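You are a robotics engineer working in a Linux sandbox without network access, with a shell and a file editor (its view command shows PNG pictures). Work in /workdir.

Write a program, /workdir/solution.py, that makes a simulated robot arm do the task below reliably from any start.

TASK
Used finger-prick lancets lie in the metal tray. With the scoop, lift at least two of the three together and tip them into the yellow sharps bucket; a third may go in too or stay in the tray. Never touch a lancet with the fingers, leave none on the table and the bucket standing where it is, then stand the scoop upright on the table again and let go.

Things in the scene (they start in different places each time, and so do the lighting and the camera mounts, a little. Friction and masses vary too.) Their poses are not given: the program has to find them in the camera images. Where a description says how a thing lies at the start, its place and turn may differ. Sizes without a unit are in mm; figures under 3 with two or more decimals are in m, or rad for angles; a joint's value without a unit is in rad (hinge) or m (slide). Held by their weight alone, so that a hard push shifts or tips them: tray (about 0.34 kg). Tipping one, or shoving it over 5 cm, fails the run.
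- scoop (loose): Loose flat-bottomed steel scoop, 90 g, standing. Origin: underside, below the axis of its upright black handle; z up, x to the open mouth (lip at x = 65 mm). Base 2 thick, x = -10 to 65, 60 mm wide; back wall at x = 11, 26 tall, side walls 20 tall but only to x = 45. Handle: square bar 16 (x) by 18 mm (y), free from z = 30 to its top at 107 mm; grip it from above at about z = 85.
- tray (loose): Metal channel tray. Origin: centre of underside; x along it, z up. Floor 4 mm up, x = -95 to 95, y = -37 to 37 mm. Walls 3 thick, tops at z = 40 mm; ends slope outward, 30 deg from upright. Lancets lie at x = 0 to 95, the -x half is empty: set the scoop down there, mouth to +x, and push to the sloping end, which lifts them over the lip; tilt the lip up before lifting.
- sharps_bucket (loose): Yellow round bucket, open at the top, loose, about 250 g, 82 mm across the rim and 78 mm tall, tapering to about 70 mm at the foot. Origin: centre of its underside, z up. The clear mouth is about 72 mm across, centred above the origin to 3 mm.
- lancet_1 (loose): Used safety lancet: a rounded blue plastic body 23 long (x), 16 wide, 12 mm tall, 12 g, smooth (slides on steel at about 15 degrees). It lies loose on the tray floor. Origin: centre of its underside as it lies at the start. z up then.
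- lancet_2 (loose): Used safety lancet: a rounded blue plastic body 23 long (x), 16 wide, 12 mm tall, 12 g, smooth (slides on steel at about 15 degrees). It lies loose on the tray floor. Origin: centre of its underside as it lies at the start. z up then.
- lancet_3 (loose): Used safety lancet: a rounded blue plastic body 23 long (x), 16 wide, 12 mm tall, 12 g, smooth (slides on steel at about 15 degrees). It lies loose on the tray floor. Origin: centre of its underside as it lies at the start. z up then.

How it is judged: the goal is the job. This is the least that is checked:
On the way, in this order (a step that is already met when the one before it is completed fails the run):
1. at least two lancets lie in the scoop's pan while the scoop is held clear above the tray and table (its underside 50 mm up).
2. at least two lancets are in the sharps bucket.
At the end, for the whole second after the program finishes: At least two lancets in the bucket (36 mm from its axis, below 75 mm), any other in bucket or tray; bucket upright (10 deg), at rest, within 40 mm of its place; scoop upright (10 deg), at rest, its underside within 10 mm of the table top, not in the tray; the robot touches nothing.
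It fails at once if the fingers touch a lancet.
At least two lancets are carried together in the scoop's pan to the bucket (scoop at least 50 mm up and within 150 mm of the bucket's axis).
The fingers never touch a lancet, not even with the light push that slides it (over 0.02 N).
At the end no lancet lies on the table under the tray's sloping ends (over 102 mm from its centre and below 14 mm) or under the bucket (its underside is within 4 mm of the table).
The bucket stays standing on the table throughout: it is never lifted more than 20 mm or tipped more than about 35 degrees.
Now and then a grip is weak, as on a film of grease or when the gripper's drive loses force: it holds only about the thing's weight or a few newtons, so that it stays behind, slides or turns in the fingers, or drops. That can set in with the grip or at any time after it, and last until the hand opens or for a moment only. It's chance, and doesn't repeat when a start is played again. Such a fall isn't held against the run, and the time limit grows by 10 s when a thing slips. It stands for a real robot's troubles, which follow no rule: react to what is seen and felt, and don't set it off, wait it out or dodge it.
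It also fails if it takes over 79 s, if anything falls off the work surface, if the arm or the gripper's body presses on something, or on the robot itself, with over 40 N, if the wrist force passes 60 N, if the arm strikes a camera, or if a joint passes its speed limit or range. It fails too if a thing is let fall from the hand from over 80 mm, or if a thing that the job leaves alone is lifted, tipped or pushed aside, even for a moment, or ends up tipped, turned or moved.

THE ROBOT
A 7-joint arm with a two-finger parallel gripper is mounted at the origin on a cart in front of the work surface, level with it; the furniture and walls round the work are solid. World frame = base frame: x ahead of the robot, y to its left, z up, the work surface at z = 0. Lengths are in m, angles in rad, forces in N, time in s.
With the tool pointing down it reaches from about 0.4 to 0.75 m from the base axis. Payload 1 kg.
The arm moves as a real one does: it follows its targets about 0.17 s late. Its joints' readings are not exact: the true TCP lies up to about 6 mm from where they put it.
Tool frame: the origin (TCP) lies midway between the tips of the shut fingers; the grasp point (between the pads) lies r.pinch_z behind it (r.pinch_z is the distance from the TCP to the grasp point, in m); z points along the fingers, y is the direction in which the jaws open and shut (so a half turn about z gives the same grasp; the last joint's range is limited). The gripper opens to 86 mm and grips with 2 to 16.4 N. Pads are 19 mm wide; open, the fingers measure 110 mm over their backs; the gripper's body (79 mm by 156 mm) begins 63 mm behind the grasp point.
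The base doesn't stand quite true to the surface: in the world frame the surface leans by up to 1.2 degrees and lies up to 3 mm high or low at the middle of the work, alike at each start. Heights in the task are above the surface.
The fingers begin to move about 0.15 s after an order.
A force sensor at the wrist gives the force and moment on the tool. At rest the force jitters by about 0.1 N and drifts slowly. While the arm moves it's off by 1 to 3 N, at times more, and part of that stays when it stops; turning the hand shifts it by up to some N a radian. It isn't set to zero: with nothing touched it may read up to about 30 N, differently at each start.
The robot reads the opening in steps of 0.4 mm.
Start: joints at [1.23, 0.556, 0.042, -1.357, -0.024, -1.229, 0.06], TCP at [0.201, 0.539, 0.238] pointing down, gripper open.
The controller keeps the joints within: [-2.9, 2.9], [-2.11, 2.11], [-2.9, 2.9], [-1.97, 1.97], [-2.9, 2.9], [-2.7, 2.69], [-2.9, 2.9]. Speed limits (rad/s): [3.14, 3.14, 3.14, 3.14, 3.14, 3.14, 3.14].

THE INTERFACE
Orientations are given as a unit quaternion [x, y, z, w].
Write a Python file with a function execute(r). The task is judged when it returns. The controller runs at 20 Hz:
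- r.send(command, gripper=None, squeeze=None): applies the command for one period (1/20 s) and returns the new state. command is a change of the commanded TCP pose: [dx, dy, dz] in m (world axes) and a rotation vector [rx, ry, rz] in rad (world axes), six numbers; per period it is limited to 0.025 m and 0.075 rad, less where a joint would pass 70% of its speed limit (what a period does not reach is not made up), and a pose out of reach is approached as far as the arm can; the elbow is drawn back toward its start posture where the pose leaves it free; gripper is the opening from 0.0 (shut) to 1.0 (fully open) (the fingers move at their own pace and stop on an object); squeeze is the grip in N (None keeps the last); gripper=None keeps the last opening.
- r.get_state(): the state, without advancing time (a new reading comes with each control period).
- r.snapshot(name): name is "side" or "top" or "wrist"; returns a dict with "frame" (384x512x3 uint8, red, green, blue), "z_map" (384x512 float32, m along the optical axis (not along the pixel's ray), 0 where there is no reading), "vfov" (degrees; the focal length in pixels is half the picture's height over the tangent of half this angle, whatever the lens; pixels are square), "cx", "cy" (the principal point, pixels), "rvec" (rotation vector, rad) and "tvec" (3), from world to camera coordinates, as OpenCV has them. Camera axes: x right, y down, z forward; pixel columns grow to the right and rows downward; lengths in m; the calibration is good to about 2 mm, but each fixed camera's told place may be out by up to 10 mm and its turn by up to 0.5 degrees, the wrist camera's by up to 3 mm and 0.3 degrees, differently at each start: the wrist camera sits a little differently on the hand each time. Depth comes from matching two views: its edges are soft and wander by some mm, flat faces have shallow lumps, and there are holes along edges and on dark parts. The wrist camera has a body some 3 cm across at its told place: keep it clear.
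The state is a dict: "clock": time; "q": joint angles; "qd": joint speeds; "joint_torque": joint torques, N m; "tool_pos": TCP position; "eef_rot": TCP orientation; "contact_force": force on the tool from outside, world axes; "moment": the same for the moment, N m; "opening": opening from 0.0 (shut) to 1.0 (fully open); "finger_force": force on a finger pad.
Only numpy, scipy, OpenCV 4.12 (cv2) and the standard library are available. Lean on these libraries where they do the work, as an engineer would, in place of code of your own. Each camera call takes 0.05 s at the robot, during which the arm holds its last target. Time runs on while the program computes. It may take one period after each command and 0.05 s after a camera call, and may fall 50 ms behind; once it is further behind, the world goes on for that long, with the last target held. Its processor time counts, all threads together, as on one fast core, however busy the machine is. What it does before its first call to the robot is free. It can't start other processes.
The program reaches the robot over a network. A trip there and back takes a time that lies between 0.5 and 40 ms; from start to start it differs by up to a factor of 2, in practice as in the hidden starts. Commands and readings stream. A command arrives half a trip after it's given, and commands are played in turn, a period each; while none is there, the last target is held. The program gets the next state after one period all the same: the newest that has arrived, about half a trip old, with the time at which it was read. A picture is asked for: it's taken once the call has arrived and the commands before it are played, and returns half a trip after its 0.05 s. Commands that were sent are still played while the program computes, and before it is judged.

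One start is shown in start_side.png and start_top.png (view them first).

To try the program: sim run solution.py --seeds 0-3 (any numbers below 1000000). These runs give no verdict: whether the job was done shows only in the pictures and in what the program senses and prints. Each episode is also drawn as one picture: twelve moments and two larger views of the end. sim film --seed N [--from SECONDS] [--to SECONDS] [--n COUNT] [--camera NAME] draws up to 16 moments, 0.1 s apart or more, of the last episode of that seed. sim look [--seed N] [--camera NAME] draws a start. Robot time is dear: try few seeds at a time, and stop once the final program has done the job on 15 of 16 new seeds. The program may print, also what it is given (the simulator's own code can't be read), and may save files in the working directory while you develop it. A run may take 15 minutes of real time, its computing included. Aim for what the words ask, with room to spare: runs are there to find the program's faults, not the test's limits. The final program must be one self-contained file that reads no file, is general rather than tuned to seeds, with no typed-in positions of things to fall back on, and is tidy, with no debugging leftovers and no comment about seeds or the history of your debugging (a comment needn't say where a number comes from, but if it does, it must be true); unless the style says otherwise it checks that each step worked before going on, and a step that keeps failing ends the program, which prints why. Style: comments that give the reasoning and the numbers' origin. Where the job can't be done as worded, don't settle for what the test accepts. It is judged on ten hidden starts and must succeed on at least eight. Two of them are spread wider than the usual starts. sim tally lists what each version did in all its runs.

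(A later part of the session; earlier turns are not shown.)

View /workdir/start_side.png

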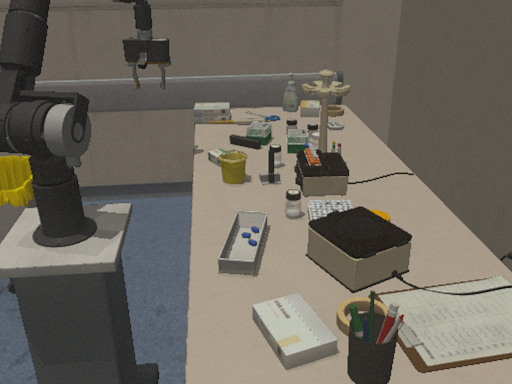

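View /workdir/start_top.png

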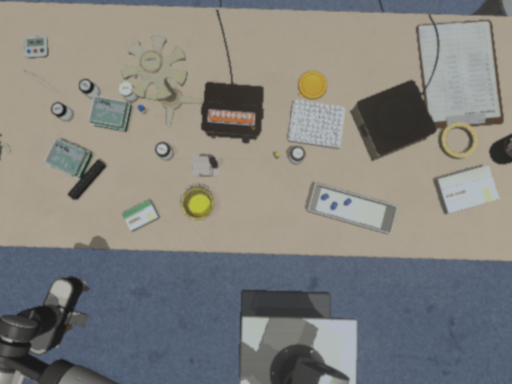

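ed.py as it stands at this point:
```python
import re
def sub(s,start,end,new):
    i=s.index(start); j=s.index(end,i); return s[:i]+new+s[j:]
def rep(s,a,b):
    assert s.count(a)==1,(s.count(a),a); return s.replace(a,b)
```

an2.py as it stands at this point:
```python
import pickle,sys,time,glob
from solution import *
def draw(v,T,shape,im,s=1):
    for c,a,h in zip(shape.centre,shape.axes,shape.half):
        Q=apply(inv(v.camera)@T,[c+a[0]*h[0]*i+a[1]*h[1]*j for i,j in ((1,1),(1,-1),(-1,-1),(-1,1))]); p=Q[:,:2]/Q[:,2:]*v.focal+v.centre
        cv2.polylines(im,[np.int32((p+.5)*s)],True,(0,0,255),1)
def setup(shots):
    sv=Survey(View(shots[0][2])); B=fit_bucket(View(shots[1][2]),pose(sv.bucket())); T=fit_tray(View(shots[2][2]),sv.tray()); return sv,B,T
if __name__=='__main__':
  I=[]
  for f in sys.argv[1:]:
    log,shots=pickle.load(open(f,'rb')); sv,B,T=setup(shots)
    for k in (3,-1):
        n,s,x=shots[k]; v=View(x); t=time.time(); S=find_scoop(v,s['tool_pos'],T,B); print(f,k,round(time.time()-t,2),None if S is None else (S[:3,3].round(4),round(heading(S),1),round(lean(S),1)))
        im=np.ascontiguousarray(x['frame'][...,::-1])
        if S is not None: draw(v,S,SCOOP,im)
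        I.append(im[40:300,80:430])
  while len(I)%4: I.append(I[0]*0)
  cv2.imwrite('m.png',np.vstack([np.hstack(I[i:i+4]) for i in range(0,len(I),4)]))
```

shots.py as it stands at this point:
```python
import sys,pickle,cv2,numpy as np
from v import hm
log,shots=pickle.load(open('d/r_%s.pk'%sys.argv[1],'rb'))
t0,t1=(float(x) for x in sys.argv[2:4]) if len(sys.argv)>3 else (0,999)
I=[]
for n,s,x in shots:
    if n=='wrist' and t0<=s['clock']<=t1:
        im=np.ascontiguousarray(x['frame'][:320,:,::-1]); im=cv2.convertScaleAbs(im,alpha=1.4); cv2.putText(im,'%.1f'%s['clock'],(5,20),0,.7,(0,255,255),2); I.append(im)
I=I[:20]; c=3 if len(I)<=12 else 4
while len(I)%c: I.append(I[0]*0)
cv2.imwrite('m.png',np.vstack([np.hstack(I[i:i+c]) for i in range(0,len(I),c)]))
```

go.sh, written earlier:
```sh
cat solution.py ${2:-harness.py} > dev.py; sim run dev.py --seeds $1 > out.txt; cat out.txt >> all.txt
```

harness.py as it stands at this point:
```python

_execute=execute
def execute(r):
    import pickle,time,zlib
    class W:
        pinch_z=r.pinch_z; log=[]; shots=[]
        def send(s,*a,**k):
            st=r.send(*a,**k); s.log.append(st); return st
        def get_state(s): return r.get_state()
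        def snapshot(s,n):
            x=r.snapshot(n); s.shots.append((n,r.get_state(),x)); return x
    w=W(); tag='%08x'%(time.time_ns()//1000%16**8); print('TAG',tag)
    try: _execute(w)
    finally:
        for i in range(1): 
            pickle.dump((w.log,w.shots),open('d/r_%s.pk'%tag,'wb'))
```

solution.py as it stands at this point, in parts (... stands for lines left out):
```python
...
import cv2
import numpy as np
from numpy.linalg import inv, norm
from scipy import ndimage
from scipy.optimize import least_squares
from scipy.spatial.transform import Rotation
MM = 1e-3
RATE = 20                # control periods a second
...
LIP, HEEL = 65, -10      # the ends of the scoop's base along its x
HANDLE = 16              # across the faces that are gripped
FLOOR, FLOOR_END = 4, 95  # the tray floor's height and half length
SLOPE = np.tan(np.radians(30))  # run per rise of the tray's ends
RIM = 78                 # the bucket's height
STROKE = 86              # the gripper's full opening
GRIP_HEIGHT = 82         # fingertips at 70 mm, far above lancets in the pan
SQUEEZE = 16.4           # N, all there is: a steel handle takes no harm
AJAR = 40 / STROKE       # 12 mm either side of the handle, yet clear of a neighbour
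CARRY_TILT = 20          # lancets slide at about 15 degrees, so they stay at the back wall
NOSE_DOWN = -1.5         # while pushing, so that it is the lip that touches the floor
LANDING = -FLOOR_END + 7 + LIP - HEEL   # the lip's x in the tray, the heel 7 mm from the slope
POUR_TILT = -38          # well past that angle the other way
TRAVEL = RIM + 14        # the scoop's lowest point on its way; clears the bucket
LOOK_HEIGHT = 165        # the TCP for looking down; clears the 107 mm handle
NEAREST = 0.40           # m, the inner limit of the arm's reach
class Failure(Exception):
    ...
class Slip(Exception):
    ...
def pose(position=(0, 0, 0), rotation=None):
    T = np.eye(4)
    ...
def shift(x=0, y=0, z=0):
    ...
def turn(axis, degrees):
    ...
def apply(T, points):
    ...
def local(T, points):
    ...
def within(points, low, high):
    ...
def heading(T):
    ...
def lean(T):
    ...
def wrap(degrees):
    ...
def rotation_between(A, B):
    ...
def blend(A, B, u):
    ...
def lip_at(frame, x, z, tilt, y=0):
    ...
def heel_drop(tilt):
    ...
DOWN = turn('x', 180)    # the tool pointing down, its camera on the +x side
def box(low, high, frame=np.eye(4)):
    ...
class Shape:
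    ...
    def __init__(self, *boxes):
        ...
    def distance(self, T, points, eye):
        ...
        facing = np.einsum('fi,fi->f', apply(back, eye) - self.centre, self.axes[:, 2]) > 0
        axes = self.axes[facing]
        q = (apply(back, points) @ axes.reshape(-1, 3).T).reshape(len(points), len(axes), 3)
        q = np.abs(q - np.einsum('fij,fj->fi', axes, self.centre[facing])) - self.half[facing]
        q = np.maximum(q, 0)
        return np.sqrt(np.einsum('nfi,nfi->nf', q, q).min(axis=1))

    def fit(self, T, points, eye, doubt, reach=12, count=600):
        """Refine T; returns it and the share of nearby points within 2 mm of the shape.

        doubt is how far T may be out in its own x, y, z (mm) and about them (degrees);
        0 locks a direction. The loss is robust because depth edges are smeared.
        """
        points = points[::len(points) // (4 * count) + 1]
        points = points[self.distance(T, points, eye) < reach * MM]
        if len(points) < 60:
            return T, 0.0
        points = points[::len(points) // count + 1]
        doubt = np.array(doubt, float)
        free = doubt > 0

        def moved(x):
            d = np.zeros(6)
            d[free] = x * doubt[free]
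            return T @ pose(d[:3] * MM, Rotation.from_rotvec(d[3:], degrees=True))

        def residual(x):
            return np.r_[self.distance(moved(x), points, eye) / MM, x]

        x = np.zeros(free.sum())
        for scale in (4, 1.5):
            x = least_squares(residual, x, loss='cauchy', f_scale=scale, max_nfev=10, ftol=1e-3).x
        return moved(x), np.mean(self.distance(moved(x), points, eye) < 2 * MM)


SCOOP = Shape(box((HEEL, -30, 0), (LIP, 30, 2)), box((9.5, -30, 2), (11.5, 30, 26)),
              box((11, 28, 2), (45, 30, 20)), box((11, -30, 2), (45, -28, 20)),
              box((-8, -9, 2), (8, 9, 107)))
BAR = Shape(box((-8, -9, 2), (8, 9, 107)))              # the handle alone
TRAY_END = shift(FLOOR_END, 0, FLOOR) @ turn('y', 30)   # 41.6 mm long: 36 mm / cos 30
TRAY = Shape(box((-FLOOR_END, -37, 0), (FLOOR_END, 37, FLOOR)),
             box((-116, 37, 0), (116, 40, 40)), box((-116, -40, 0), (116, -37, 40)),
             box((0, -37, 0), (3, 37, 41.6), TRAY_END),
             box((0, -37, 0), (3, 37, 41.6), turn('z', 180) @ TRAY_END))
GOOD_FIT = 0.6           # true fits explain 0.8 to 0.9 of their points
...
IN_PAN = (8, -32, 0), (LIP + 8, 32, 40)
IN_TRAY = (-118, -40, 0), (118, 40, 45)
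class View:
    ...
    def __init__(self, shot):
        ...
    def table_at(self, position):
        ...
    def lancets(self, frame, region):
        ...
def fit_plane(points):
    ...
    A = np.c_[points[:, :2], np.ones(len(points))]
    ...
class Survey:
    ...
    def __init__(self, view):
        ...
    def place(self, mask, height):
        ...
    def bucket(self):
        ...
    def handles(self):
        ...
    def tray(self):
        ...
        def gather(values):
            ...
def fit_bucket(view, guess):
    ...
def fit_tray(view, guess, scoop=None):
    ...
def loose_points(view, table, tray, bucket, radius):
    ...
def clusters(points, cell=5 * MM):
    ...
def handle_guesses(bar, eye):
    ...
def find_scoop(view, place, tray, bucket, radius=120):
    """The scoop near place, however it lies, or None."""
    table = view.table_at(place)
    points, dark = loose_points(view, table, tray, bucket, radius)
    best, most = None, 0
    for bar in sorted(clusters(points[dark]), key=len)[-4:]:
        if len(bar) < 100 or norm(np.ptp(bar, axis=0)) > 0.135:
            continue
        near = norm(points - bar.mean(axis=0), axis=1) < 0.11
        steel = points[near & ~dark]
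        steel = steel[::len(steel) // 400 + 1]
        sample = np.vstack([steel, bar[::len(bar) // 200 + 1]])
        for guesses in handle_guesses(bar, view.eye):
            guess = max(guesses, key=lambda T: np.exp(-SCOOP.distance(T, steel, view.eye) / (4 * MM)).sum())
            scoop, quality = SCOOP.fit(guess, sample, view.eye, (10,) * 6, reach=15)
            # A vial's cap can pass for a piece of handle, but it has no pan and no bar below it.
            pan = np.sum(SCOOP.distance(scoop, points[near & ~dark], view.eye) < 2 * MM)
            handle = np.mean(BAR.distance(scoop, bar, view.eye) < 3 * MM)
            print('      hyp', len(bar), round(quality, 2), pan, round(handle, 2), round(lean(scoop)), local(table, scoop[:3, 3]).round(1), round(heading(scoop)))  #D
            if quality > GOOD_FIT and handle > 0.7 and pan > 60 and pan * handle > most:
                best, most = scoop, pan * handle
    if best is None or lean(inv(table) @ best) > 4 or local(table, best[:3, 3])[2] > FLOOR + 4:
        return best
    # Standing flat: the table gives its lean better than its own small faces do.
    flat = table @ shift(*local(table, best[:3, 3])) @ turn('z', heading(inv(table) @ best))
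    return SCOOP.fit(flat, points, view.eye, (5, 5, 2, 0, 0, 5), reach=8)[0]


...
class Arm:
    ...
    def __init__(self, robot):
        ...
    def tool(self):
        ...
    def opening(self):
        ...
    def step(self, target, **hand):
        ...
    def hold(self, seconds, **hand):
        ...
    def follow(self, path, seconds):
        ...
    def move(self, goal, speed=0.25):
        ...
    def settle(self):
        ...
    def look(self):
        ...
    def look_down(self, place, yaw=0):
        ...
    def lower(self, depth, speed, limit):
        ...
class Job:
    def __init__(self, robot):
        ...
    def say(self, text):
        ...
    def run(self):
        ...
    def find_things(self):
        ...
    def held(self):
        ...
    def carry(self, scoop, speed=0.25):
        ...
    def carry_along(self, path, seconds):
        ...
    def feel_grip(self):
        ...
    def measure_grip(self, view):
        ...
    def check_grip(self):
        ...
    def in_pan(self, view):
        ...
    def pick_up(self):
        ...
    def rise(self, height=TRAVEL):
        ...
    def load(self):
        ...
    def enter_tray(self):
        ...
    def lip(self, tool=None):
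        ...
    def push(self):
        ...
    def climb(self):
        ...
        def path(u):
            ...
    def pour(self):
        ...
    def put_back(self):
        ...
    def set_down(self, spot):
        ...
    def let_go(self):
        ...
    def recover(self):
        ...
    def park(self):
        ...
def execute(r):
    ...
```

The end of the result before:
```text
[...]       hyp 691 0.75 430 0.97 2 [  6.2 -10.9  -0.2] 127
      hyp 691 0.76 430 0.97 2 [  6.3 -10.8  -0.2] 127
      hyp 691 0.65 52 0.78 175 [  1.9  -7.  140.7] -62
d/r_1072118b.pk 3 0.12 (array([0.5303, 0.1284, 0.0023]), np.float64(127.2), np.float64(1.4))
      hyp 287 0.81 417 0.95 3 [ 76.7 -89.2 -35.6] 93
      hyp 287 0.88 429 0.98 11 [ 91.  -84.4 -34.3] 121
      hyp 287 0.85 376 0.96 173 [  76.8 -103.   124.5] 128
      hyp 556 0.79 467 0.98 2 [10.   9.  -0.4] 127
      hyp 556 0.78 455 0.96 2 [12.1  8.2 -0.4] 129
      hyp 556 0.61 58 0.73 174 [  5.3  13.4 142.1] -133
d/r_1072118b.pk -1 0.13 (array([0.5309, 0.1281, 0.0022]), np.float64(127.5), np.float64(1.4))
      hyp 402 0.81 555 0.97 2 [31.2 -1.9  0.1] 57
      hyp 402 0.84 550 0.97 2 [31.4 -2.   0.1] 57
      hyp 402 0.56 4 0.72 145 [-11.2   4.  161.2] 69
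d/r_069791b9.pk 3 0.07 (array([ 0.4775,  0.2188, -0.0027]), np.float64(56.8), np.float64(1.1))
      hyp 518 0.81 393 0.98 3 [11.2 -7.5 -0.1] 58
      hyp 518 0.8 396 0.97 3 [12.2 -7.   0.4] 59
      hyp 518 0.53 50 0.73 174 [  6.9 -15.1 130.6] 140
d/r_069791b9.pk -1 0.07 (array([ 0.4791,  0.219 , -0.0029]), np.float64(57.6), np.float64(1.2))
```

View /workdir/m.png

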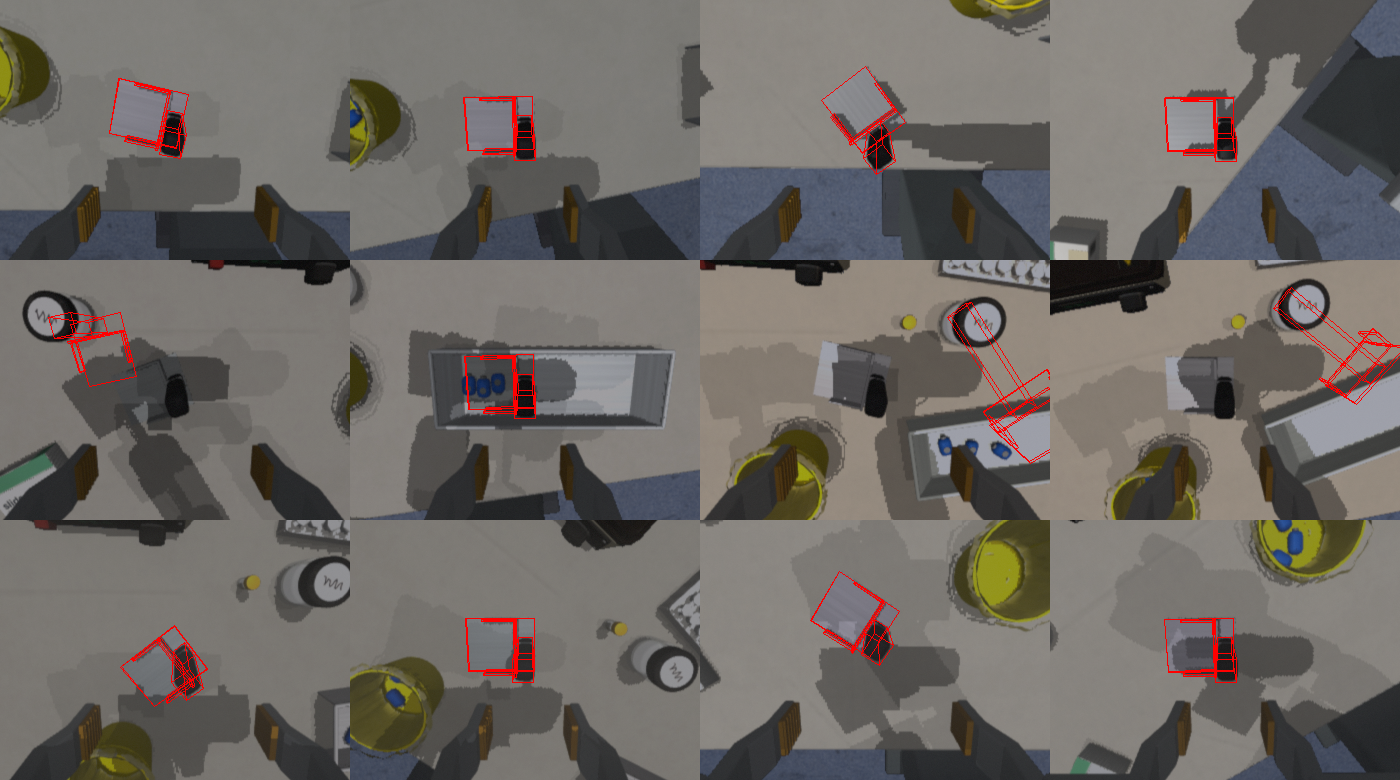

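```bash
cd /workdir; cat > e3.py <<'E'
from ed import *
s=open('solution.py').read()
s=rep(s,"""    def fit(self, T, points""",'''    def agreement(self, T, view):
        """The share of the shape's outline in the picture at which the camera reads the
        shape's depth, less the share at which it sees past it. Hidden parts count as neither."""
        steps = np.linspace(-0.8, 0.8, 7)
        grid = np.array([(a, b, 0) for a in steps for b in steps])
        to_camera = inv(view.camera) @ T
        points = apply(to_camera, self.centre[:, None] + (grid * self.half[:, None]) @ self.axes)
        facing = -np.einsum('fni,fi->fn', points, self.axes[:, 2] @ to_camera[:3, :3].T)
        area = np.maximum(facing, 0) * self.half[:, :2].prod(axis=1)[:, None]
        col, row = np.round(points[..., :2] / points[..., 2:] * view.focal + view.centre).transpose(2, 0, 1)
        depth = ndimage.map_coordinates(view.depth, [row, col], order=0)
        behind = (depth - points[..., 2]) / MM
        return (area[np.abs(behind) < 6].sum() - area[behind > 6].sum()) / area.sum()

    def fit(self, T, points''')
s=sub(s,"    best, most = None, 0","    if best is None or lean",'''    best, most = None, 0.25              # true poses agree by 0.4 or more, vials by less than 0.1
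    # Whatever is taller than the bucket is tried as a handle too, dark or not.
    for bar in sorted(clusters(points[dark | (local(table, points)[:, 2] > 85)]), key=len)[-4:]:
        if len(bar) < 100 or norm(np.ptp(bar, axis=0)) > 0.15:
            continue
        near = points[norm(points - bar.mean(axis=0), axis=1) < 0.11]
        near = near[::len(near) // 700 + 1]
        for guesses in handle_guesses(bar, view.eye):
            guess = max(guesses, key=lambda T: np.exp(-SCOOP.distance(T, near, view.eye) / (4 * MM)).sum())
            scoop, quality = SCOOP.fit(guess, near, view.eye, (10,) * 6, reach=15)
            agreement = SCOOP.agreement(scoop, view)
            print('      hyp', len(bar), round(quality, 2), round(agreement, 2), round(lean(scoop)), local(table, scoop[:3, 3]).round(1), round(heading(scoop)))  #D
            if quality > 0.5 and agreement > most and local(table, scoop[:3, 3])[2] > -6:
                best, most = scoop, agreement
''')
open('solution.py','w').write(s)
E
python3 e3.py; OMP_NUM_THREADS=1 python3 an2.py d/r_0f1e* d/r_10* d/r_06979*
```

```text
      hyp 427 0.81 0.72 2 [20.9  0.6 -0.4] 78
      hyp 427 0.8 0.73 2 [20.9  0.6 -0.4] 78
      hyp 427 0.63 -0.82 176 [ 18.5  -1.5 121.9] -106
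d/r_0f1ee9cf.pk 3 0.08 (array([0.4383, 0.1066, 0.0021]), np.float64(77.4), np.float64(1.1))
      hyp 460 0.77 0.69 2 [14.6 -2.1 -0.3] 76
      hyp 460 0.72 0.66 3 [17.7 -4.3  0.3] 83
      hyp 460 0.57 -0.8 175 [ 12.   -6.7 125.7] -116
d/r_0f1ee9cf.pk -1 0.08 (array([0.4392, 0.106 , 0.0019]), np.float64(77.4), np.float64(1.1))
      hyp 580 0.84 0.72 1 [ 7.1 -4.1  0.3] 37
      hyp 580 0.84 0.72 1 [ 7.2 -4.1  0.3] 37
      hyp 580 0.71 -0.75 176 [  3.8  -5.  130.6] 123
d/r_0f1eeaf1.pk 3 0.08 (array([ 0.3716,  0.2001, -0.0032]), np.float64(36.3), np.float64(1.2))
      hyp 514 0.81 0.68 2 [  8.3 -10.2   0.6] 35
      hyp 514 0.8 0.68 2 [  8.2 -10.3   0.8] 35
      hyp 514 0.74 -0.64 174 [  5.2  -9.6 107.2] -70
d/r_0f1eeaf1.pk -1 0.08 (array([ 0.3732,  0.2007, -0.0031]), np.float64(36.4), np.float64(1.1))
      hyp 110 0.58 -0.01 5 [-18.1  17.8 -91. ] 37
      hyp 110 0.47 -0.57 83 [-56.7 101.9  -1.3] 56
      hyp 110 0.45 -0.63 100 [ 22.4 -57.9  19.4] -160
      hyp 324 0.71 0.05 3 [ 77.4  85.2 -34.9] -167
      hyp 324 0.49 -0.82 82 [148.9  36.5  47.6] -130
      hyp 324 0.56 -0.83 97 [  4.2 148.4  73.9] -130
      hyp 536 0.76 0.7 2 [19.2 -2.2 -0.4] 111
      hyp 536 0.77 0.7 2 [19.3 -2.2 -0.4] 111
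      hyp 536 0.77 -0.76 178 [ 17.9  -1.7 106.7] 112
d/r_0f1eee23.pk 3 0.19 (array([0.5402, 0.2844, 0.0015]), np.float64(110.2), np.float64(1.0))
      hyp 122 0.39 0.0 2 [ -6.8  28.1 -87.9] 131
      hyp 122 0.38 -0.13 90 [-28.2 -61.5   8. ] 163
      hyp 122 0.38 -0.42 86 [  8.4 118.5   3.5] -2
      hyp 579 0.72 0.53 3 [16.7 -1.9  4.2] 80
      hyp 579 0.71 0.53 3 [16.8 -1.9  4.2] 81
      hyp 579 0.75 -0.68 175 [ 13.9  -5.5 110.5] -20
d/r_0f1eee23.pk -1 0.13 (array([ 0.4711, -0.152 ,  0.0055]), np.float64(81.3), np.float64(1.1))
      hyp 486 0.79 0.72 2 [18.3 -2.3 -0.9] 77
      hyp 486 0.81 0.75 2 [18.5 -2.3 -0.9] 77
      hyp 486 0.5 -0.86 174 [ 12.7  -1.7 127.8] -134
      hyp 542 0.53 0.05 8 [ 78.7 -63.2 -33.9] 132
      hyp 542 0.68 -0.7 89 [146.6 -30.9  60.2] 124
      hyp 542 0.76 -0.81 91 [   7.6 -139.2   65.1] -64
d/r_1030ea5b.pk 3 0.13 (array([0.5409, 0.0996, 0.0026]), np.float64(76.3), np.float64(1.2))
      hyp 563 0.47 0.06 9 [ 71.7 -61.3 -33.6] 71
      hyp 563 0.67 -0.73 91 [141.5 -28.8  62.9] 126
      hyp 563 0.73 -0.73 89 [   4.1 -140.1   62.5] -13
      hyp 612 0.81 0.75 2 [15.2 -3.5 -0.9] 76
      hyp 612 0.82 0.7 3 [15.8 -2.4 -1. ] 77
      hyp 612 0.84 -0.71 174 [ 10.9  -4.  105.6] -22
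d/r_1030ea5b.pk -1 0.13 (array([0.5421, 0.0991, 0.0025]), np.float64(75.6), np.float64(1.1))
      hyp 282 0.94 0.05 6 [125.1  10.7 -55.6] -97
      hyp 282 0.74 -0.75 89 [120.6 -67.6  39.2] -180
      hyp 282 0.94 -0.34 71 [124.4 110.8   9.1] 177
      hyp 685 0.8 0.66 2 [  6.1 -10.8  -0.5] 127
      hyp 685 0.81 0.66 2 [  6.2 -10.8  -0.5] 127
      hyp 685 0.67 -0.81 175 [  2.1  -7.7 138.5] -55
d/r_1072118b.pk 3 0.12 (array([0.5303, 0.1284, 0.0022]), np.float64(127.1), np.float64(1.4))
      hyp 286 0.77 0.07 3 [ 76.3 -89.  -35.4] 94
      hyp 286 0.79 0.11 22 [105.7 -75.9 -28.7] 121
      hyp 286 0.86 -0.67 173 [  77.5 -101.6  112.5] 129
      hyp 557 0.77 0.69 2 [ 9.9  8.9 -0.4] 126
      hyp 557 0.77 0.69 2 [10.2  9.3 -0.5] 127
      hyp 557 0.58 -0.82 172 [  5.5  14.7 139. ] -54
d/r_1072118b.pk -1 0.14 (array([0.5309, 0.1281, 0.0022]), np.float64(127.5), np.float64(1.4))
      hyp 444 0.81 0.67 2 [31.2 -1.6 -0.1] 57
      hyp 444 0.81 0.68 2 [31.3 -1.7 -0.1] 57
      hyp 444 0.61 -0.85 175 [ 26.3  -3.9 129.3] -120
d/r_069791b9.pk 3 0.07 (array([ 0.4775,  0.2188, -0.0027]), np.float64(56.8), np.float64(1.1))
      hyp 530 0.81 0.71 3 [11.3 -7.5 -0. ] 57
      hyp 530 0.82 0.71 3 [11.4 -7.5 -0. ] 57
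      hyp 530 0.88 -0.66 173 [  7.7 -13.5 106.8] 55
d/r_069791b9.pk -1 0.07 (array([ 0.4791,  0.219 , -0.0029]), np.float64(57.6), np.float64(1.2))
```

```bash
cd /workdir; sed -i 's/true poses agree by 0.4 or more, vials by less than 0.1/true poses agree by 0.5 or more, vials by about 0.1/' solution.py; cat > mkinj.py <<'E'
import sys
# usage: mkinj.py phase t0 t1 mode
ph,t0,t1,mode=sys.argv[1:5]
h=open('harness.py').read()
h=h.replace("st=r.send(*a,**k);","k=inject(s,k); st=r.send(*a,**k);")
h=f'''
import random,time as _t
_I=dict(t=None,n=0,done=False,d=random.Random(_t.time_ns()).uniform({t0},{t1}))
_ph=Job.{ph}
def _wrap(self,*a,**k):
    if _I['t'] is None: _I['t']=self.arm.state['clock']+_I['d']; print('INJECT {mode} {ph} +%.1f'%_I['d'])
    return _ph(self,*a,**k)
Job.{ph}=_wrap
def inject(w,k):
    if _I['t'] is None or _I['done'] or w.log[-1]['clock']<_I['t']: return k
    if k.get('gripper'): _I['done']=True; return k
    _I['n']+=1
    if '{mode}'=='drop': return dict(gripper=0.205 if _I['n']<9 else 0.0)
    if '{mode}'=='slide': return dict(gripper=0.19 if _I['n']<3 else 0.0)
    return dict(squeeze=2.0)
'''+h
if mode=='drop': h=h.replace("st=r.send(*a,**k);","st=dict(r.send(*a,**k)); st['finger_force']=16.4 if 0<_I['n']<12 else st['finger_force'];")
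open('inj.py','w').write(h)
E
python3 mkinj.py pour 0.3 5 drop; sh go.sh 10-15 inj.py; grep -v '^     *[0-9]*\.[0-9] \[\|hyp' out.txt
```

```text
seed 10: ran (86.63 s, 0.88 s of it while the program computed)
  peaks (forces smoothed over 0.04 s; joint_speed as a share of its limit): {'wrist_N': 14.65, 'joint_speed': 0.36}
  printed:
    TAG 17b17362
    area 165.16579825376152 [ 11. -22.   9.] [90. 22. 17.]
       taken [ 0.0014  0.001  -0.0002]
       grip 9.8 0.98 [ 0.3  0.1 -0. ] [ 0.1 -0.   0. ] pan 0.0
      9.8 s  holding the scoop
       grip 13.6 0.99 [ 0.2 -0.7 -4.7] [-0.4 -0.   0. ] pan 0.0
     13.6 s  slip: the scoop has moved in the fingers
       opening 15.880944587327566 16.399844884872437
       down True [-0.4 -1.  -0.4]
       taken [ 0.0015  0.0014 -0.0006]
       grip 20.2 0.99 [-0.  -0.3  0.1] [-0.2  0.   0. ] pan 0.0
     20.2 s  holding the scoop
       grip 22.2 0.99 [-0.1 -0.2  0.1] [-0.  0.  0.] pan 0.0
       hover -0.4 -1.4
       touch 6.2 [-13.4  -0.1   7.5]
           end [93.3  0.   6. ] [94.7  1.9  8.7] [-1.9 -0.   7.8]
       grip 28.7 0.97 [ 1.3 -1.  -3.6] [-0.6  0.  -0. ] pan 3.53
       tray moved [ 0.3 -0.1  0. ]
       grip 31.3 0.97 [ 0.2 -1.2 -3.7] [-0.8  0.  -0. ] pan 3.11
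     31.3 s  lancets are in the pan
    INJECT drop pour +2.7
       grip 33.9 0.99 [ 0.1 -1.7 -3.5] [-1.2 -0.  -0. ] pan 3.08
       bucket moved [-1.8 -0.7  0.3]
       grip 37.4 0.98 [  0.9  -2.7 -16.1] [-1.6 -0.  -0. ] pan 0.0
     37.4 s  slip: the scoop has moved in the fingers
       opening 16.241875146130464 16.32919728755951
       down True [-0.9 -0.   0.4]
       taken [ 0.0016  0.0012 -0.0004]
       grip 46.9 0.98 [ 0.1 -0.   0.1] [0.1 0.  0. ] pan 0.0
     46.9 s  holding the scoop
       grip 50.7 0.99 [0.2 0.2 0. ] [0.1 0.  0. ] pan 0.0
       hover -0.3 -0.5
       touch 1.9 [-13.4  -0.2   3.5]
           end [93.3 -0.   1.9] [96.2  1.9  4.5] [-2.   0.1  8.1]
       grip 58.1 0.99 [ 1.1 -0.5  0.3] [-0.3  0.   0. ] pan 0.0
       tray moved [ 0.2 -0.   0.1]
       grip 60.7 0.99 [ 0.2 -0.9  0.3] [-0.6 -0.   0. ] pan 0.0
     60.7 s  fewer than two lancets came into the pan
       grip 63.3 1.0 [ 0.2 -1.2  0.4] [-0.8 -0.   0. ] pan 0.0
       hover -0.9 -1.2
       touch 2.3 [-13.6   0.1   3.5]
           end [93.7  0.1  2.3] [93.7  1.2  5.2] [-2.1 -0.   7.5]
       grip 70.2 0.99 [ 1.1 -2.   0.5] [-1.4 -0.   0. ] pan 0.0
       tray moved [0.2 0.  0.2]
       grip 72.8 0.98 [ 0.  -1.6  0.5] [-1.1 -0.   0. ] pan 0.0
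     72.8 s  fewer than two lancets came into the pan
       grip 75.4 0.98 [ 0.3 -1.6  0.6] [-1.1 -0.   0. ] pan 0.0
       hover -0.8 -1.3
       touch 1.6 [-13.5  -0.    3.2]
           end [93.3  0.   2. ] [95.7  0.9  4.3] [-1.6  0.1  7.7]
       grip 82.7 0.99 [ 0.9 -2.2  0.8] [-1.5 -0.   0. ] pan 0.0
       tray moved [ 0.1 -0.1  0.1]
       grip 85.2 0.98 [-0.2 -2.3  0.7] [-1.7  0.   0. ] pan 0.0
     85.2 s  fewer than two lancets came into the pan
    Stopped: two lancets would not go into the scoop
seed 11: ran (77.81 s, 0.82 s of it while the program computed)
  peaks (forces smoothed over 0.04 s; joint_speed as a share of its limit): {'wrist_N': 14.82, 'joint_speed': 0.5}
  printed:
    TAG 17b1c398
    area 180.91385122802706 [  5. -21.   7.] [87. 21. 17.]
       taken [-0.0012  0.0015 -0.0005]
       grip 9.8 0.98 [ 0.   0.4 -0.1] [ 0.4 -0.   0. ] pan 0.0
      9.8 s  holding the scoop
       grip 13.2 0.98 [ 0.2  0.3 -0.3] [0.4 0.  0. ] pan 0.0
       hover -0.0 -0.8
       touch 1.9 [-13.2  -0.2   3.5]
           end [93.9 -0.   2.3] [95.9  1.8  5. ] [-1.6 -0.   7.8]
       grip 20.5 0.98 [ 1.7 -0.9  0. ] [-0.6  0.   0. ] pan 3.38
       tray moved [ 0.9 -0.1  1.2]
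       grip 23.1 0.98 [ 0.1  0.1 -0.2] [0.1 0.  0. ] pan 2.73
     23.1 s  lancets are in the pan
    INJECT drop pour +4.6
       grip 26.1 0.98 [ 0.2  0.2 -0.1] [ 0.3 -0.   0. ] pan 2.75
       bucket moved [-3.1  0.7 -1.8]
       grip 29.6 0.98 [  3.3   2.1 -11.9] [0.7 0.  0. ] pan 0.0
     29.6 s  slip: the scoop has moved in the fingers
       opening 16.963736263736262 15.442569780279882
       down True [ 0.1 -0.8  0.7]
       taken [-0.001   0.0002 -0.0006]
       grip 38.8 0.98 [-0.2 -0.3  0.1] [-0.2 -0.  -0. ] pan 0.0
     38.8 s  holding the scoop
       grip 42.1 0.99 [-0.3 -0.2  0.1] [-0.1  0.   0. ] pan 0.0
       hover 0.4 -0.5
       touch 2.3 [-13.1  -0.2   3.9]
           end [93.6  0.   2.6] [95.9  1.9  5.3] [-1.8  0.   8.2]
       grip 49.4 0.98 [ 1.3 -1.   0.2] [-0.6  0.   0. ] pan 0.0
       tray moved [ 0.8 -0.   1.3]
       grip 52.0 0.99 [ 0.1 -0.9  0.2] [-0.6  0.   0. ] pan 0.0
     52.0 s  fewer than two lancets came into the pan
       grip 54.5 0.99 [ 0.1 -1.6  0.2] [-1.  0.  0.] pan 0.0
       hover -0.2 -1.8
       touch 1.9 [-12.9  -0.3   3.4]
           end [94.   0.1  2.7] [93.9  2.   5.5] [-1.1  0.4  8.2]
       grip 61.5 0.99 [ 1.  -2.2  0.5] [-1.5  0.   0. ] pan 0.0
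       tray moved [ 0.7 -0.   1.3]
       grip 64.0 0.97 [ 0.1 -2.1  0.2] [-1.4 -0.   0. ] pan 0.0
     64.0 s  fewer than two lancets came into the pan
       grip 66.6 0.99 [-0.1 -2.   0.5] [-1.3 -0.   0. ] pan 0.0
       hover -0.6 -1.0
       touch 1.9 [-13.1  -0.1   3.4]
           end [93.7 -0.   2.7] [95.4  0.7  5. ] [-2.   0.   7.9]
       grip 73.8 0.98 [ 1.  -3.1  0.6] [-2.1 -0.   0. ] pan 0.0
       tray moved [0.6 0.1 1.3]
       grip 76.4 0.99 [ 0.1 -2.   0.6] [-1.4 -0.   0. ] pan 0.0
     76.4 s  fewer than two lancets came into the pan
    Stopped: two lancets would not go into the scoop
seed 12: ran (76.72 s, 0.84 s of it while the program computed)
  peaks (forces smoothed over 0.04 s; joint_speed as a share of its limit): {'wrist_N': 13.34, 'joint_speed': 0.48}
  printed:
    TAG 17b1735b
    area 170.6521767585999 [  5. -16.   9.] [87. 25. 18.]
       taken [ 0.0006 -0.0005  0.0007]
       grip 9.0 0.99 [-0.2  0.1 -0. ] [ 0. -0.  0.] pan 0.0
      9.0 s  holding the scoop
       grip 12.2 0.99 [-0.4 -0.   0. ] [-0.1  0.   0. ] pan 0.0
       hover -0.2 -1.5
       touch 2.3 [-13.5  -0.2   3.8]
           end [93.8 -0.1  3.2] [98.1  0.7  3.4] [-1.3  0.4  7.4]
       grip 20.0 0.98 [ 0.1 -0.1 -0.1] [-0.1  0.   0. ] pan 3.14
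       tray moved [0.6 0.5 0. ]
       grip 22.6 0.99 [ 0.1 -1.1  0. ] [-0.7  0.   0. ] pan 3.14
     22.6 s  lancets are in the pan
    INJECT drop pour +3.5
       grip 24.8 0.98 [-0.3 -0.6  0.1] [-0.5  0.   0. ] pan 2.96
       bucket moved [-5.1 -0.4 -0.7]
       grip 28.3 0.99 [  2.2  -1.5 -14.2] [-1.1  0.   0. ] pan 0.0
     28.3 s  slip: the scoop has moved in the fingers
       opening 16.602805704933363 16.20374232530594
       down True [-0.9 -0.3  0.2]
       taken [0.0004 0.0003 0.0001]
       grip 37.5 0.99 [ 0.6  0.4 -0.1] [ 0.3 -0.  -0. ] pan 0.0
     37.5 s  holding the scoop
       grip 40.7 0.99 [-0.2  0.2 -0.1] [ 0.2  0.  -0. ] pan 0.0
       hover 0.0 -1.2
       touch 2.3 [-13.5  -0.1   3.8]
           end [93.8  0.1  3.2] [95.4  0.3  3.5] [-1.5  0.3  8. ]
       grip 47.9 0.98 [ 0.3 -0.4 -0.1] [-0.3 -0.  -0. ] pan 0.0
       tray moved [0.7 0.3 0.1]
       grip 50.5 0.99 [ 0.4 -0.9 -0.1] [-0.6 -0.  -0. ] pan 0.0
     50.5 s  fewer than two lancets came into the pan
       grip 53.1 0.98 [ 0.3 -0.4 -0.2] [-0.3 -0.  -0. ] pan 0.0
       hover -0.1 -0.4
       touch 2.3 [-13.5  -0.    3.6]
           end [93.9  0.2  2.9] [94.4 -1.2  3.7] [-1.4 -0.1  7.7]
       grip 60.0 0.99 [ 0.6 -1.2  0.1] [-0.8 -0.  -0. ] pan 0.0
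       tray moved [0.5 0.4 0.1]
       grip 62.6 0.99 [-0.3 -1.8  0.1] [-1.3 -0.  -0. ] pan 0.0
     62.6 s  fewer than two lancets came into the pan
       grip 65.2 1.0 [-0.1 -2.   0. ] [-1.3 -0.  -0. ] pan 0.0
       hover 0.2 -1.0
       touch 2.3 [-13.5  -0.2   3.8]
           end [93.7 -0.   2.9] [96.9 -0.1  3. ] [-1.5  0.2  7.5]
       grip 72.7 0.99 [ 0.5 -2.7  0.2] [-1.9 -0.  -0. ] pan 0.0
       tray moved [0.7 0.5 0.2]
       grip 75.3 0.98 [-0.2 -3.4  0.2] [-2.4 -0.  -0. ] pan 0.0
     75.3 s  fewer than two lancets came into the pan
    Stopped: two lancets would not go into the scoop
seed 13: ran (29.64 s, 0.51 s of it while the program computed)
  peaks (forces smoothed over 0.04 s; joint_speed as a share of its limit): {'wrist_N': 13.0, 'joint_speed': 0.41}
  printed:
    TAG 17b348a8
    area 154.09736041848768 [7. 3. 8.] [88. 26. 17.]
       taken [-0.0017  0.0018  0.0005]
       grip 10.1 0.99 [ 0.1 -0.1  0.1] [ 0. -0.  0.] pan 0.0
     10.1 s  holding the scoop
       grip 13.8 0.99 [-0.2 -0.3 -0.1] [-0.2  0.   0. ] pan 0.0
       hover -0.2 -2.2
       touch 0.9 [-13.4  -0.1   2.6]
           end [93.8 -0.   1.3] [95.7  1.   3.7] [-1.5  0.3  8.1]
       grip 21.3 0.99 [ 1.1 -1.6  0.2] [-1.  0.  0.] pan 3.8
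       tray moved [1.7 0.1 0.6]
       grip 23.9 0.97 [-0.  -0.8  0.2] [-0.7  0.   0. ] pan 3.41
     23.9 s  lancets are in the pan
    INJECT drop pour +1.9
     26.2 s  slip: the handle is not between the fingers
       opening 17.68559738134206 16.4
    Stopped: the scoop has fallen over
seed 14: ran (35.71 s, 0.5 s of it while the program computed)
  peaks (forces smoothed over 0.04 s; joint_speed as a share of its limit): {'wrist_N': 14.25, 'joint_speed': 0.42}
  printed:
    TAG 18dafb88
    area 157.02280026003788 [  9. -13.   7.] [90. 25. 17.]
       taken [-0.0004  0.0011 -0.0007]
       grip 9.0 0.99 [-0.3  0.2  0.4] [ 0.2  0.  -0. ] pan 0.0
      9.0 s  holding the scoop
       grip 12.2 0.98 [-0.4 -0.1  0.2] [-0.1 -0.  -0. ] pan 0.0
       hover -0.1 -2.0
       touch 2.3 [-13.4  -0.    3.8]
           end [93.3 -0.   2.5] [96.2  1.7  5.2] [-2.   0.3  7.6]
       grip 19.6 0.98 [ 0.7 -0.8  0.3] [-0.5 -0.  -0. ] pan 3.75
       tray moved [0.2 0.2 0.5]
       grip 22.2 0.98 [-0.6 -1.2  0.2] [-0.9  0.  -0. ] pan 3.59
     22.2 s  lancets are in the pan
    INJECT drop pour +4.9
       grip 24.3 0.98 [-0.2 -1.1  0.5] [-0.8  0.  -0. ] pan 3.44
       bucket moved [-2.7 -0.1 -1. ]
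       grip 27.8 0.99 [-0.  -1.6 -2.9] [-1.1  0.  -0. ] pan 0.0
       in bucket 2.3187443863763293
     28.9 s  tipped into the bucket
       grip 30.8 0.98 [-0.3 -1.6 -3.1] [-1.1  0.  -0. ] pan 0.0
       down True [-1.  -0.9  0.1]
     34.2 s  the scoop stands on the table
seed 15: ran (62.13 s, 0.67 s of it while the program computed)
  peaks (forces smoothed over 0.04 s; joint_speed as a share of its limit): {'wrist_N': 13.14, 'joint_speed': 0.42}
  printed:
    TAG 1a2b8f13
    area 150.65901692938812 [ 11. -24.   9.] [89.  8. 18.]
       taken [ 0.002  -0.0002 -0.0008]
       grip 9.5 0.98 [ 0.4 -0.1  0.2] [ 0.1  0.  -0. ] pan 0.0
      9.5 s  holding the scoop
       grip 13.1 0.99 [ 0.1 -0.4  0.1] [-0.2 -0.  -0. ] pan 0.0
       hover 0.5 -1.1
       touch 1.6 [-13.3  -0.3   3.1]
           end [93.6  0.   1.2] [95.9  1.8  4.1] [-1.7  0.   7.9]
       grip 20.5 0.98 [ 1.3 -1.2  0.2] [-0.7 -0.  -0. ] pan 3.7
       tray moved [ 1.3 -0.  -0.1]
       grip 23.1 0.98 [ 0.5 -1.8  0.4] [-1. -0. -0.] pan 3.39
     23.1 s  lancets are in the pan
    INJECT drop pour +1.9
       grip 26.3 0.98 [-1.1 -1.6 -9.9] [-1. -0. -0.] pan 3.4
     26.3 s  slip: the scoop has moved in the fingers
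       opening 16.241875146130464 16.113815009593964
       down True [ 0.1 -1.1  0.7]
       taken [ 0.0021 -0.0002 -0.0012]
       grip 34.4 0.99 [-0.   0.5  0.3] [ 0.4  0.  -0. ] pan 3.59
     34.4 s  holding the scoop
       grip 38.0 0.98 [0.6 0.2 0.1] [ 0.2  0.  -0. ] pan 3.44
       hover 1.6 -1.5
       touch 1.2 [-13.5  -0.4   2.9]
           end [93.9  0.   1.2] [95.9  2.   4.1] [-1.3 -0.1  7.7]
       grip 45.4 0.98 [ 1.4 -0.9  0.4] [-0.5  0.  -0. ] pan 3.45
       tray moved [ 1.  -0.1 -0.1]
       grip 48.0 0.98 [ 0.8 -0.5  0.4] [-0.2  0.   0. ] pan 3.4
     48.0 s  lancets are in the pan
       grip 51.2 0.98 [ 0.1 -0.6  0.5] [-0.3  0.   0. ] pan 3.37
       bucket moved [-4.1 -1.3  0.7]
       grip 54.7 0.98 [ 0.2 -0.7  0.4] [-0.5  0.   0. ] pan 0.0
       in bucket 2.9385853347037085
     55.7 s  tipped into the bucket
       grip 57.2 0.98 [ 0.  -0.7  0.3] [-0.4  0.   0. ] pan 0.0
       down True [-0.2 -1.2  0.1]
     60.6 s  the scoop stands on the table
seed 10 drawn, picture: /workdir/pics/film_41_10.png
seed 11 drawn, picture: /workdir/pics/film_41_11.png
seed 12 drawn, picture: /workdir/pics/film_41_12.png
seed 13 drawn, picture: /workdir/pics/film_41_13.png
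seed 14 drawn, picture: /workdir/pics/film_41_14.png
seed 15 drawn, picture: /workdir/pics/film_41_15.png
6 run
```

```bash
cd /workdir; sim film --seed 13 --from 25.6 --to 27 --n 8; sim film --seed 10 --from 35 --to 42 --n 12; grep -A40 'seed 13: ran' out.txt | grep hyp | head -20; python3 shots.py 17b348a8 25 40
```

View /workdir/m.png

```text
picture: /workdir/pics/part_0_13.png
picture: /workdir/pics/part_1_10.png
          hyp 564 0.82 0.73 2 [  0.6 -12.1  -1.2] 45
          hyp 564 0.82 0.73 2 [  0.6 -12.1  -1.2] 45
          hyp 564 0.91 -0.69 178 [-1.000e-01 -1.180e+01  1.073e+02] -137
          hyp 155 0.73 0.05 2 [110.8  -7.2 -35.4] -143
          hyp 155 0.61 -0.92 90 [104.4 -93.3  61.2] 176
          hyp 155 0.65 -0.79 88 [118.   84.6  59.9] -179
          hyp 596 0.34 0.04 4 [  6.6 -53.5 -90.4] 11
          hyp 596 0.8 0.78 91 [25.5  2.1  9.3] -172
          hyp 596 0.65 0.41 87 [  -7.6 -110.2    5.4] 148
          hyp 515 0.77 0.65 2 [ 11.5 -12.1   0.2] 121
          hyp 515 0.78 0.68 2 [ 11.6 -11.6   0.2] 121
          hyp 515 0.85 -0.74 178 [ 10.2 -10.3 108.8] 121
```

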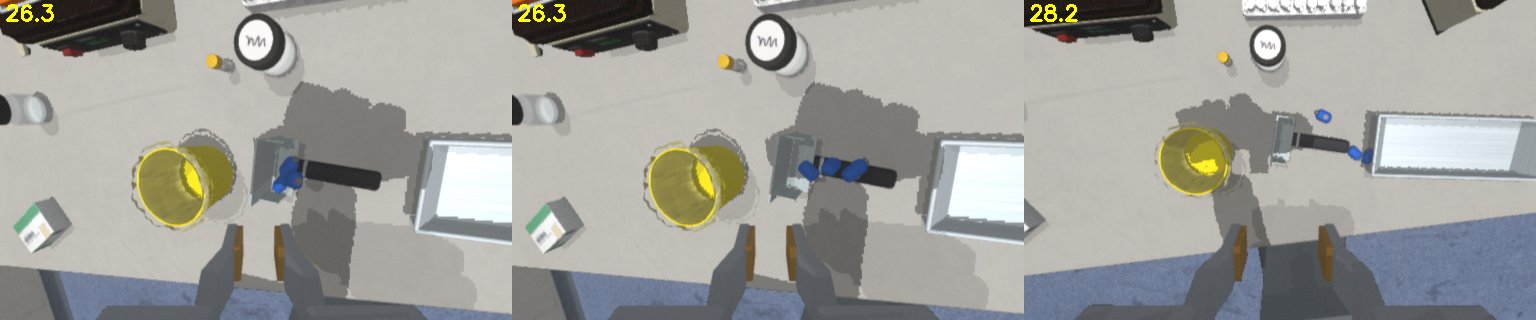

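View /workdir/pics/part_1_10.png

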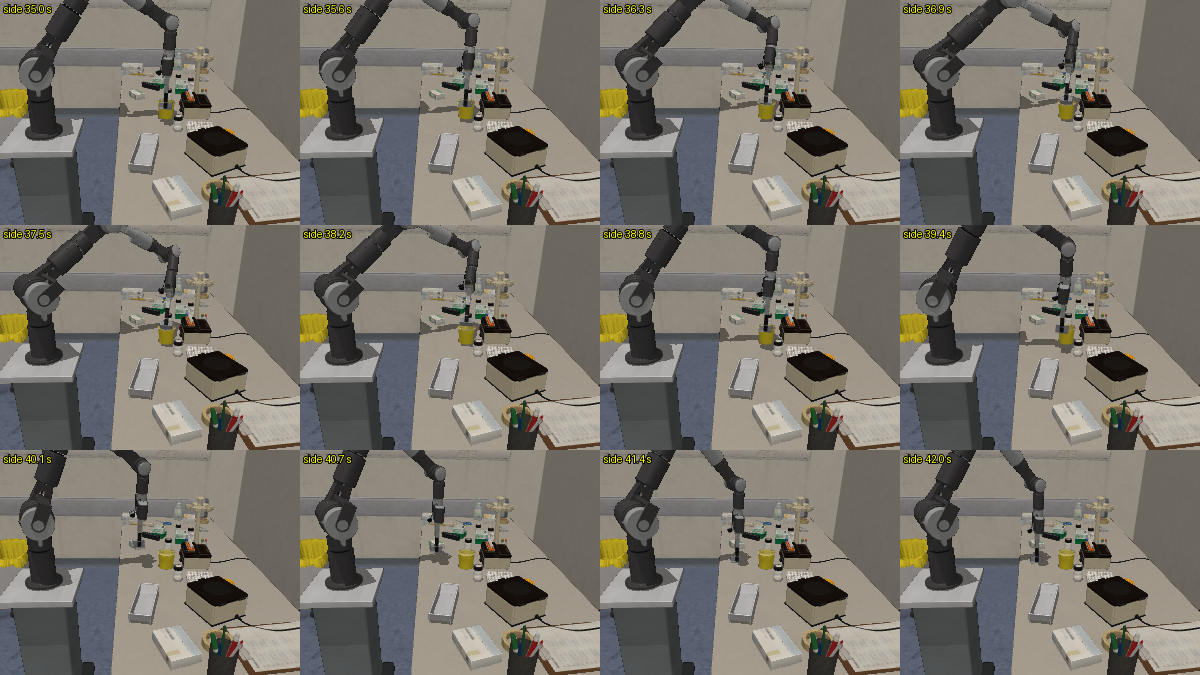

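```bash
cd /workdir; cat > an3.py <<'E'
import pickle,glob,numpy as np
from scipy.spatial.transform import Rotation as R
from scipy.optimize import least_squares
Q=[];P=[];Z=[]
for f in sorted(glob.glob('d/r_*')):
    log,_=pickle.load(open(f,'rb')); q=np.array([s['q'] for s in log]); p=np.array([s['tool_pos'] for s in log]); i=q[:,3].argmin()
    print(f,q.min(0).round(2),q.max(0).round(2),'t',round(log[i]['clock'],1),p[i].round(3))
    Q+=list(q[::10]);P+=list(p[::10]);Z+=[R.from_quat(s['eef_rot']).as_matrix()[:,2] for s in log[::10]]
Q,P,Z=map(np.array,(Q,P,Z))
f=lambda x:np.linalg.norm(P-x[0]*Z-[0,0,x[1]],axis=1)-np.polyval(x[2:],Q[:,3])
o=least_squares(f,[.3,.3,0,0,.5]);print(o.x,o.fun.std(),np.polyval(o.x[2:],[-1.97,-1.93,-1.9,-1.8]))
E
python3 an3.py
```

```text
d/r_0696cbf1.pk [-0.51  0.42 -0.27 -1.82 -0.45 -1.31 -0.57] [ 1.23  0.79  0.21 -1.36  0.31 -0.71  1.14] t 5.9 [0.424 0.145 0.172]
d/r_0696cc05.pk [-0.24  0.46 -0.26 -1.81 -0.49 -1.23 -0.58] [ 1.23  0.78  0.16 -1.36  0.31 -0.68  0.63] t 18.4 [0.49  0.021 0.077]
d/r_0696cc59.pk [-0.21  0.39 -0.44 -1.94 -0.02 -1.23 -0.34] [ 1.23  0.67  0.04 -1.36  0.35 -0.61  1.25] t 9.7 [0.365 0.198 0.071]
d/r_069791b9.pk [-0.63  0.46 -0.27 -1.8  -0.41 -1.44 -0.44] [ 1.23  0.84  0.19 -1.32  0.36 -0.73  1.06] t 5.7 [0.457 0.038 0.16 ]
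d/r_0f1ee9cf.pk [-0.65  0.41 -0.28 -1.91 -0.39 -1.59 -0.71] [ 1.23  0.89  0.14 -1.17  0.4  -0.64  0.9 ] t 34.3 [0.434 0.105 0.073]
d/r_0f1eeaf1.pk [-0.47  0.39 -0.44 -1.96 -0.4  -1.42 -0.45] [ 1.23  0.83  0.16 -1.35  0.49 -0.6   1.36] t 33.5 [0.368 0.197 0.069]
d/r_0f1eee23.pk [-0.48  0.43 -0.3  -1.8  -0.07 -1.23 -0.47] [ 1.23  0.79  0.07 -1.36  0.19 -0.7   0.54] t 21.3 [ 0.465 -0.148  0.073]
d/r_0f1f68d6.pk [-0.31  0.44 -0.32 -1.89 -0.41 -1.61 -0.49] [ 1.23  0.97  0.13 -1.03  0.53 -0.64  1.1 ] t 22.1 [0.463 0.009 0.076]
d/r_1030ea5b.pk [-0.38  0.45 -0.31 -1.86 -0.45 -1.25 -0.64] [ 1.23  0.73  0.17 -1.36  0.35 -0.66  0.76] t 25.2 [ 0.472 -0.027  0.078]
d/r_1072118b.pk [-0.54  0.39 -0.32 -1.9  -0.44 -1.23 -0.78] [ 1.23  0.69  0.15 -1.36  0.37 -0.64  0.84] t 25.6 [0.422 0.123 0.16 ]
d/r_17b1735b.pk [-0.41  0.37 -0.66 -1.96 -0.17 -1.46 -0.37] [ 1.23  0.86  0.22 -1.36  0.71 -0.69  1.  ] t 24.9 [0.381 0.089 0.161]
d/r_17b17362.pk [-0.73  0.38 -0.23 -1.91 -0.42 -1.63 -0.65] [ 1.23  0.93  0.18 -1.06  0.39 -0.63  0.83] t 48.7 [0.42  0.021 0.162]
d/r_17b1c398.pk [-0.84  0.37 -0.82 -1.96 -0.12 -1.43 -0.66] [ 1.23  0.9   0.17 -1.36  0.8  -0.64  0.86] t 26.2 [0.377 0.053 0.162]
d/r_17b348a8.pk [-0.72  0.31 -0.29 -1.81 -0.02 -1.23 -0.62] [ 1.23  0.76  0.19 -1.36  0.37 -0.69  1.17] t 26.2 [ 0.472 -0.003  0.167]
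d/r_18dafb88.pk [-0.36  0.4  -0.33 -1.88 -0.44 -1.23 -0.62] [ 1.23  0.8   0.19 -1.35  0.36 -0.7   0.81] t 25.1 [0.426 0.131 0.159]
d/r_1a2b8f13.pk [-0.7   0.36 -0.28 -1.94 -0.32 -1.72 -0.55] [ 1.23  0.92  0.17 -1.07  0.47 -0.64  1.06] t 50.8 [0.44  0.156 0.164]
d/r_fbcfeda1.pk [-0.6   0.36 -0.36 -1.96 -0.27 -1.37 -0.56] [ 1.23  0.83  0.1  -1.24  0.56 -0.66  0.91] t 29.3 [0.424 0.029 0.164]
[ 0.31054472  0.23546436 -0.10592216 -0.02336213  0.8100051 ] 0.008174999772579364 [0.4449552  0.46054458 0.47201417 0.50886915]
```

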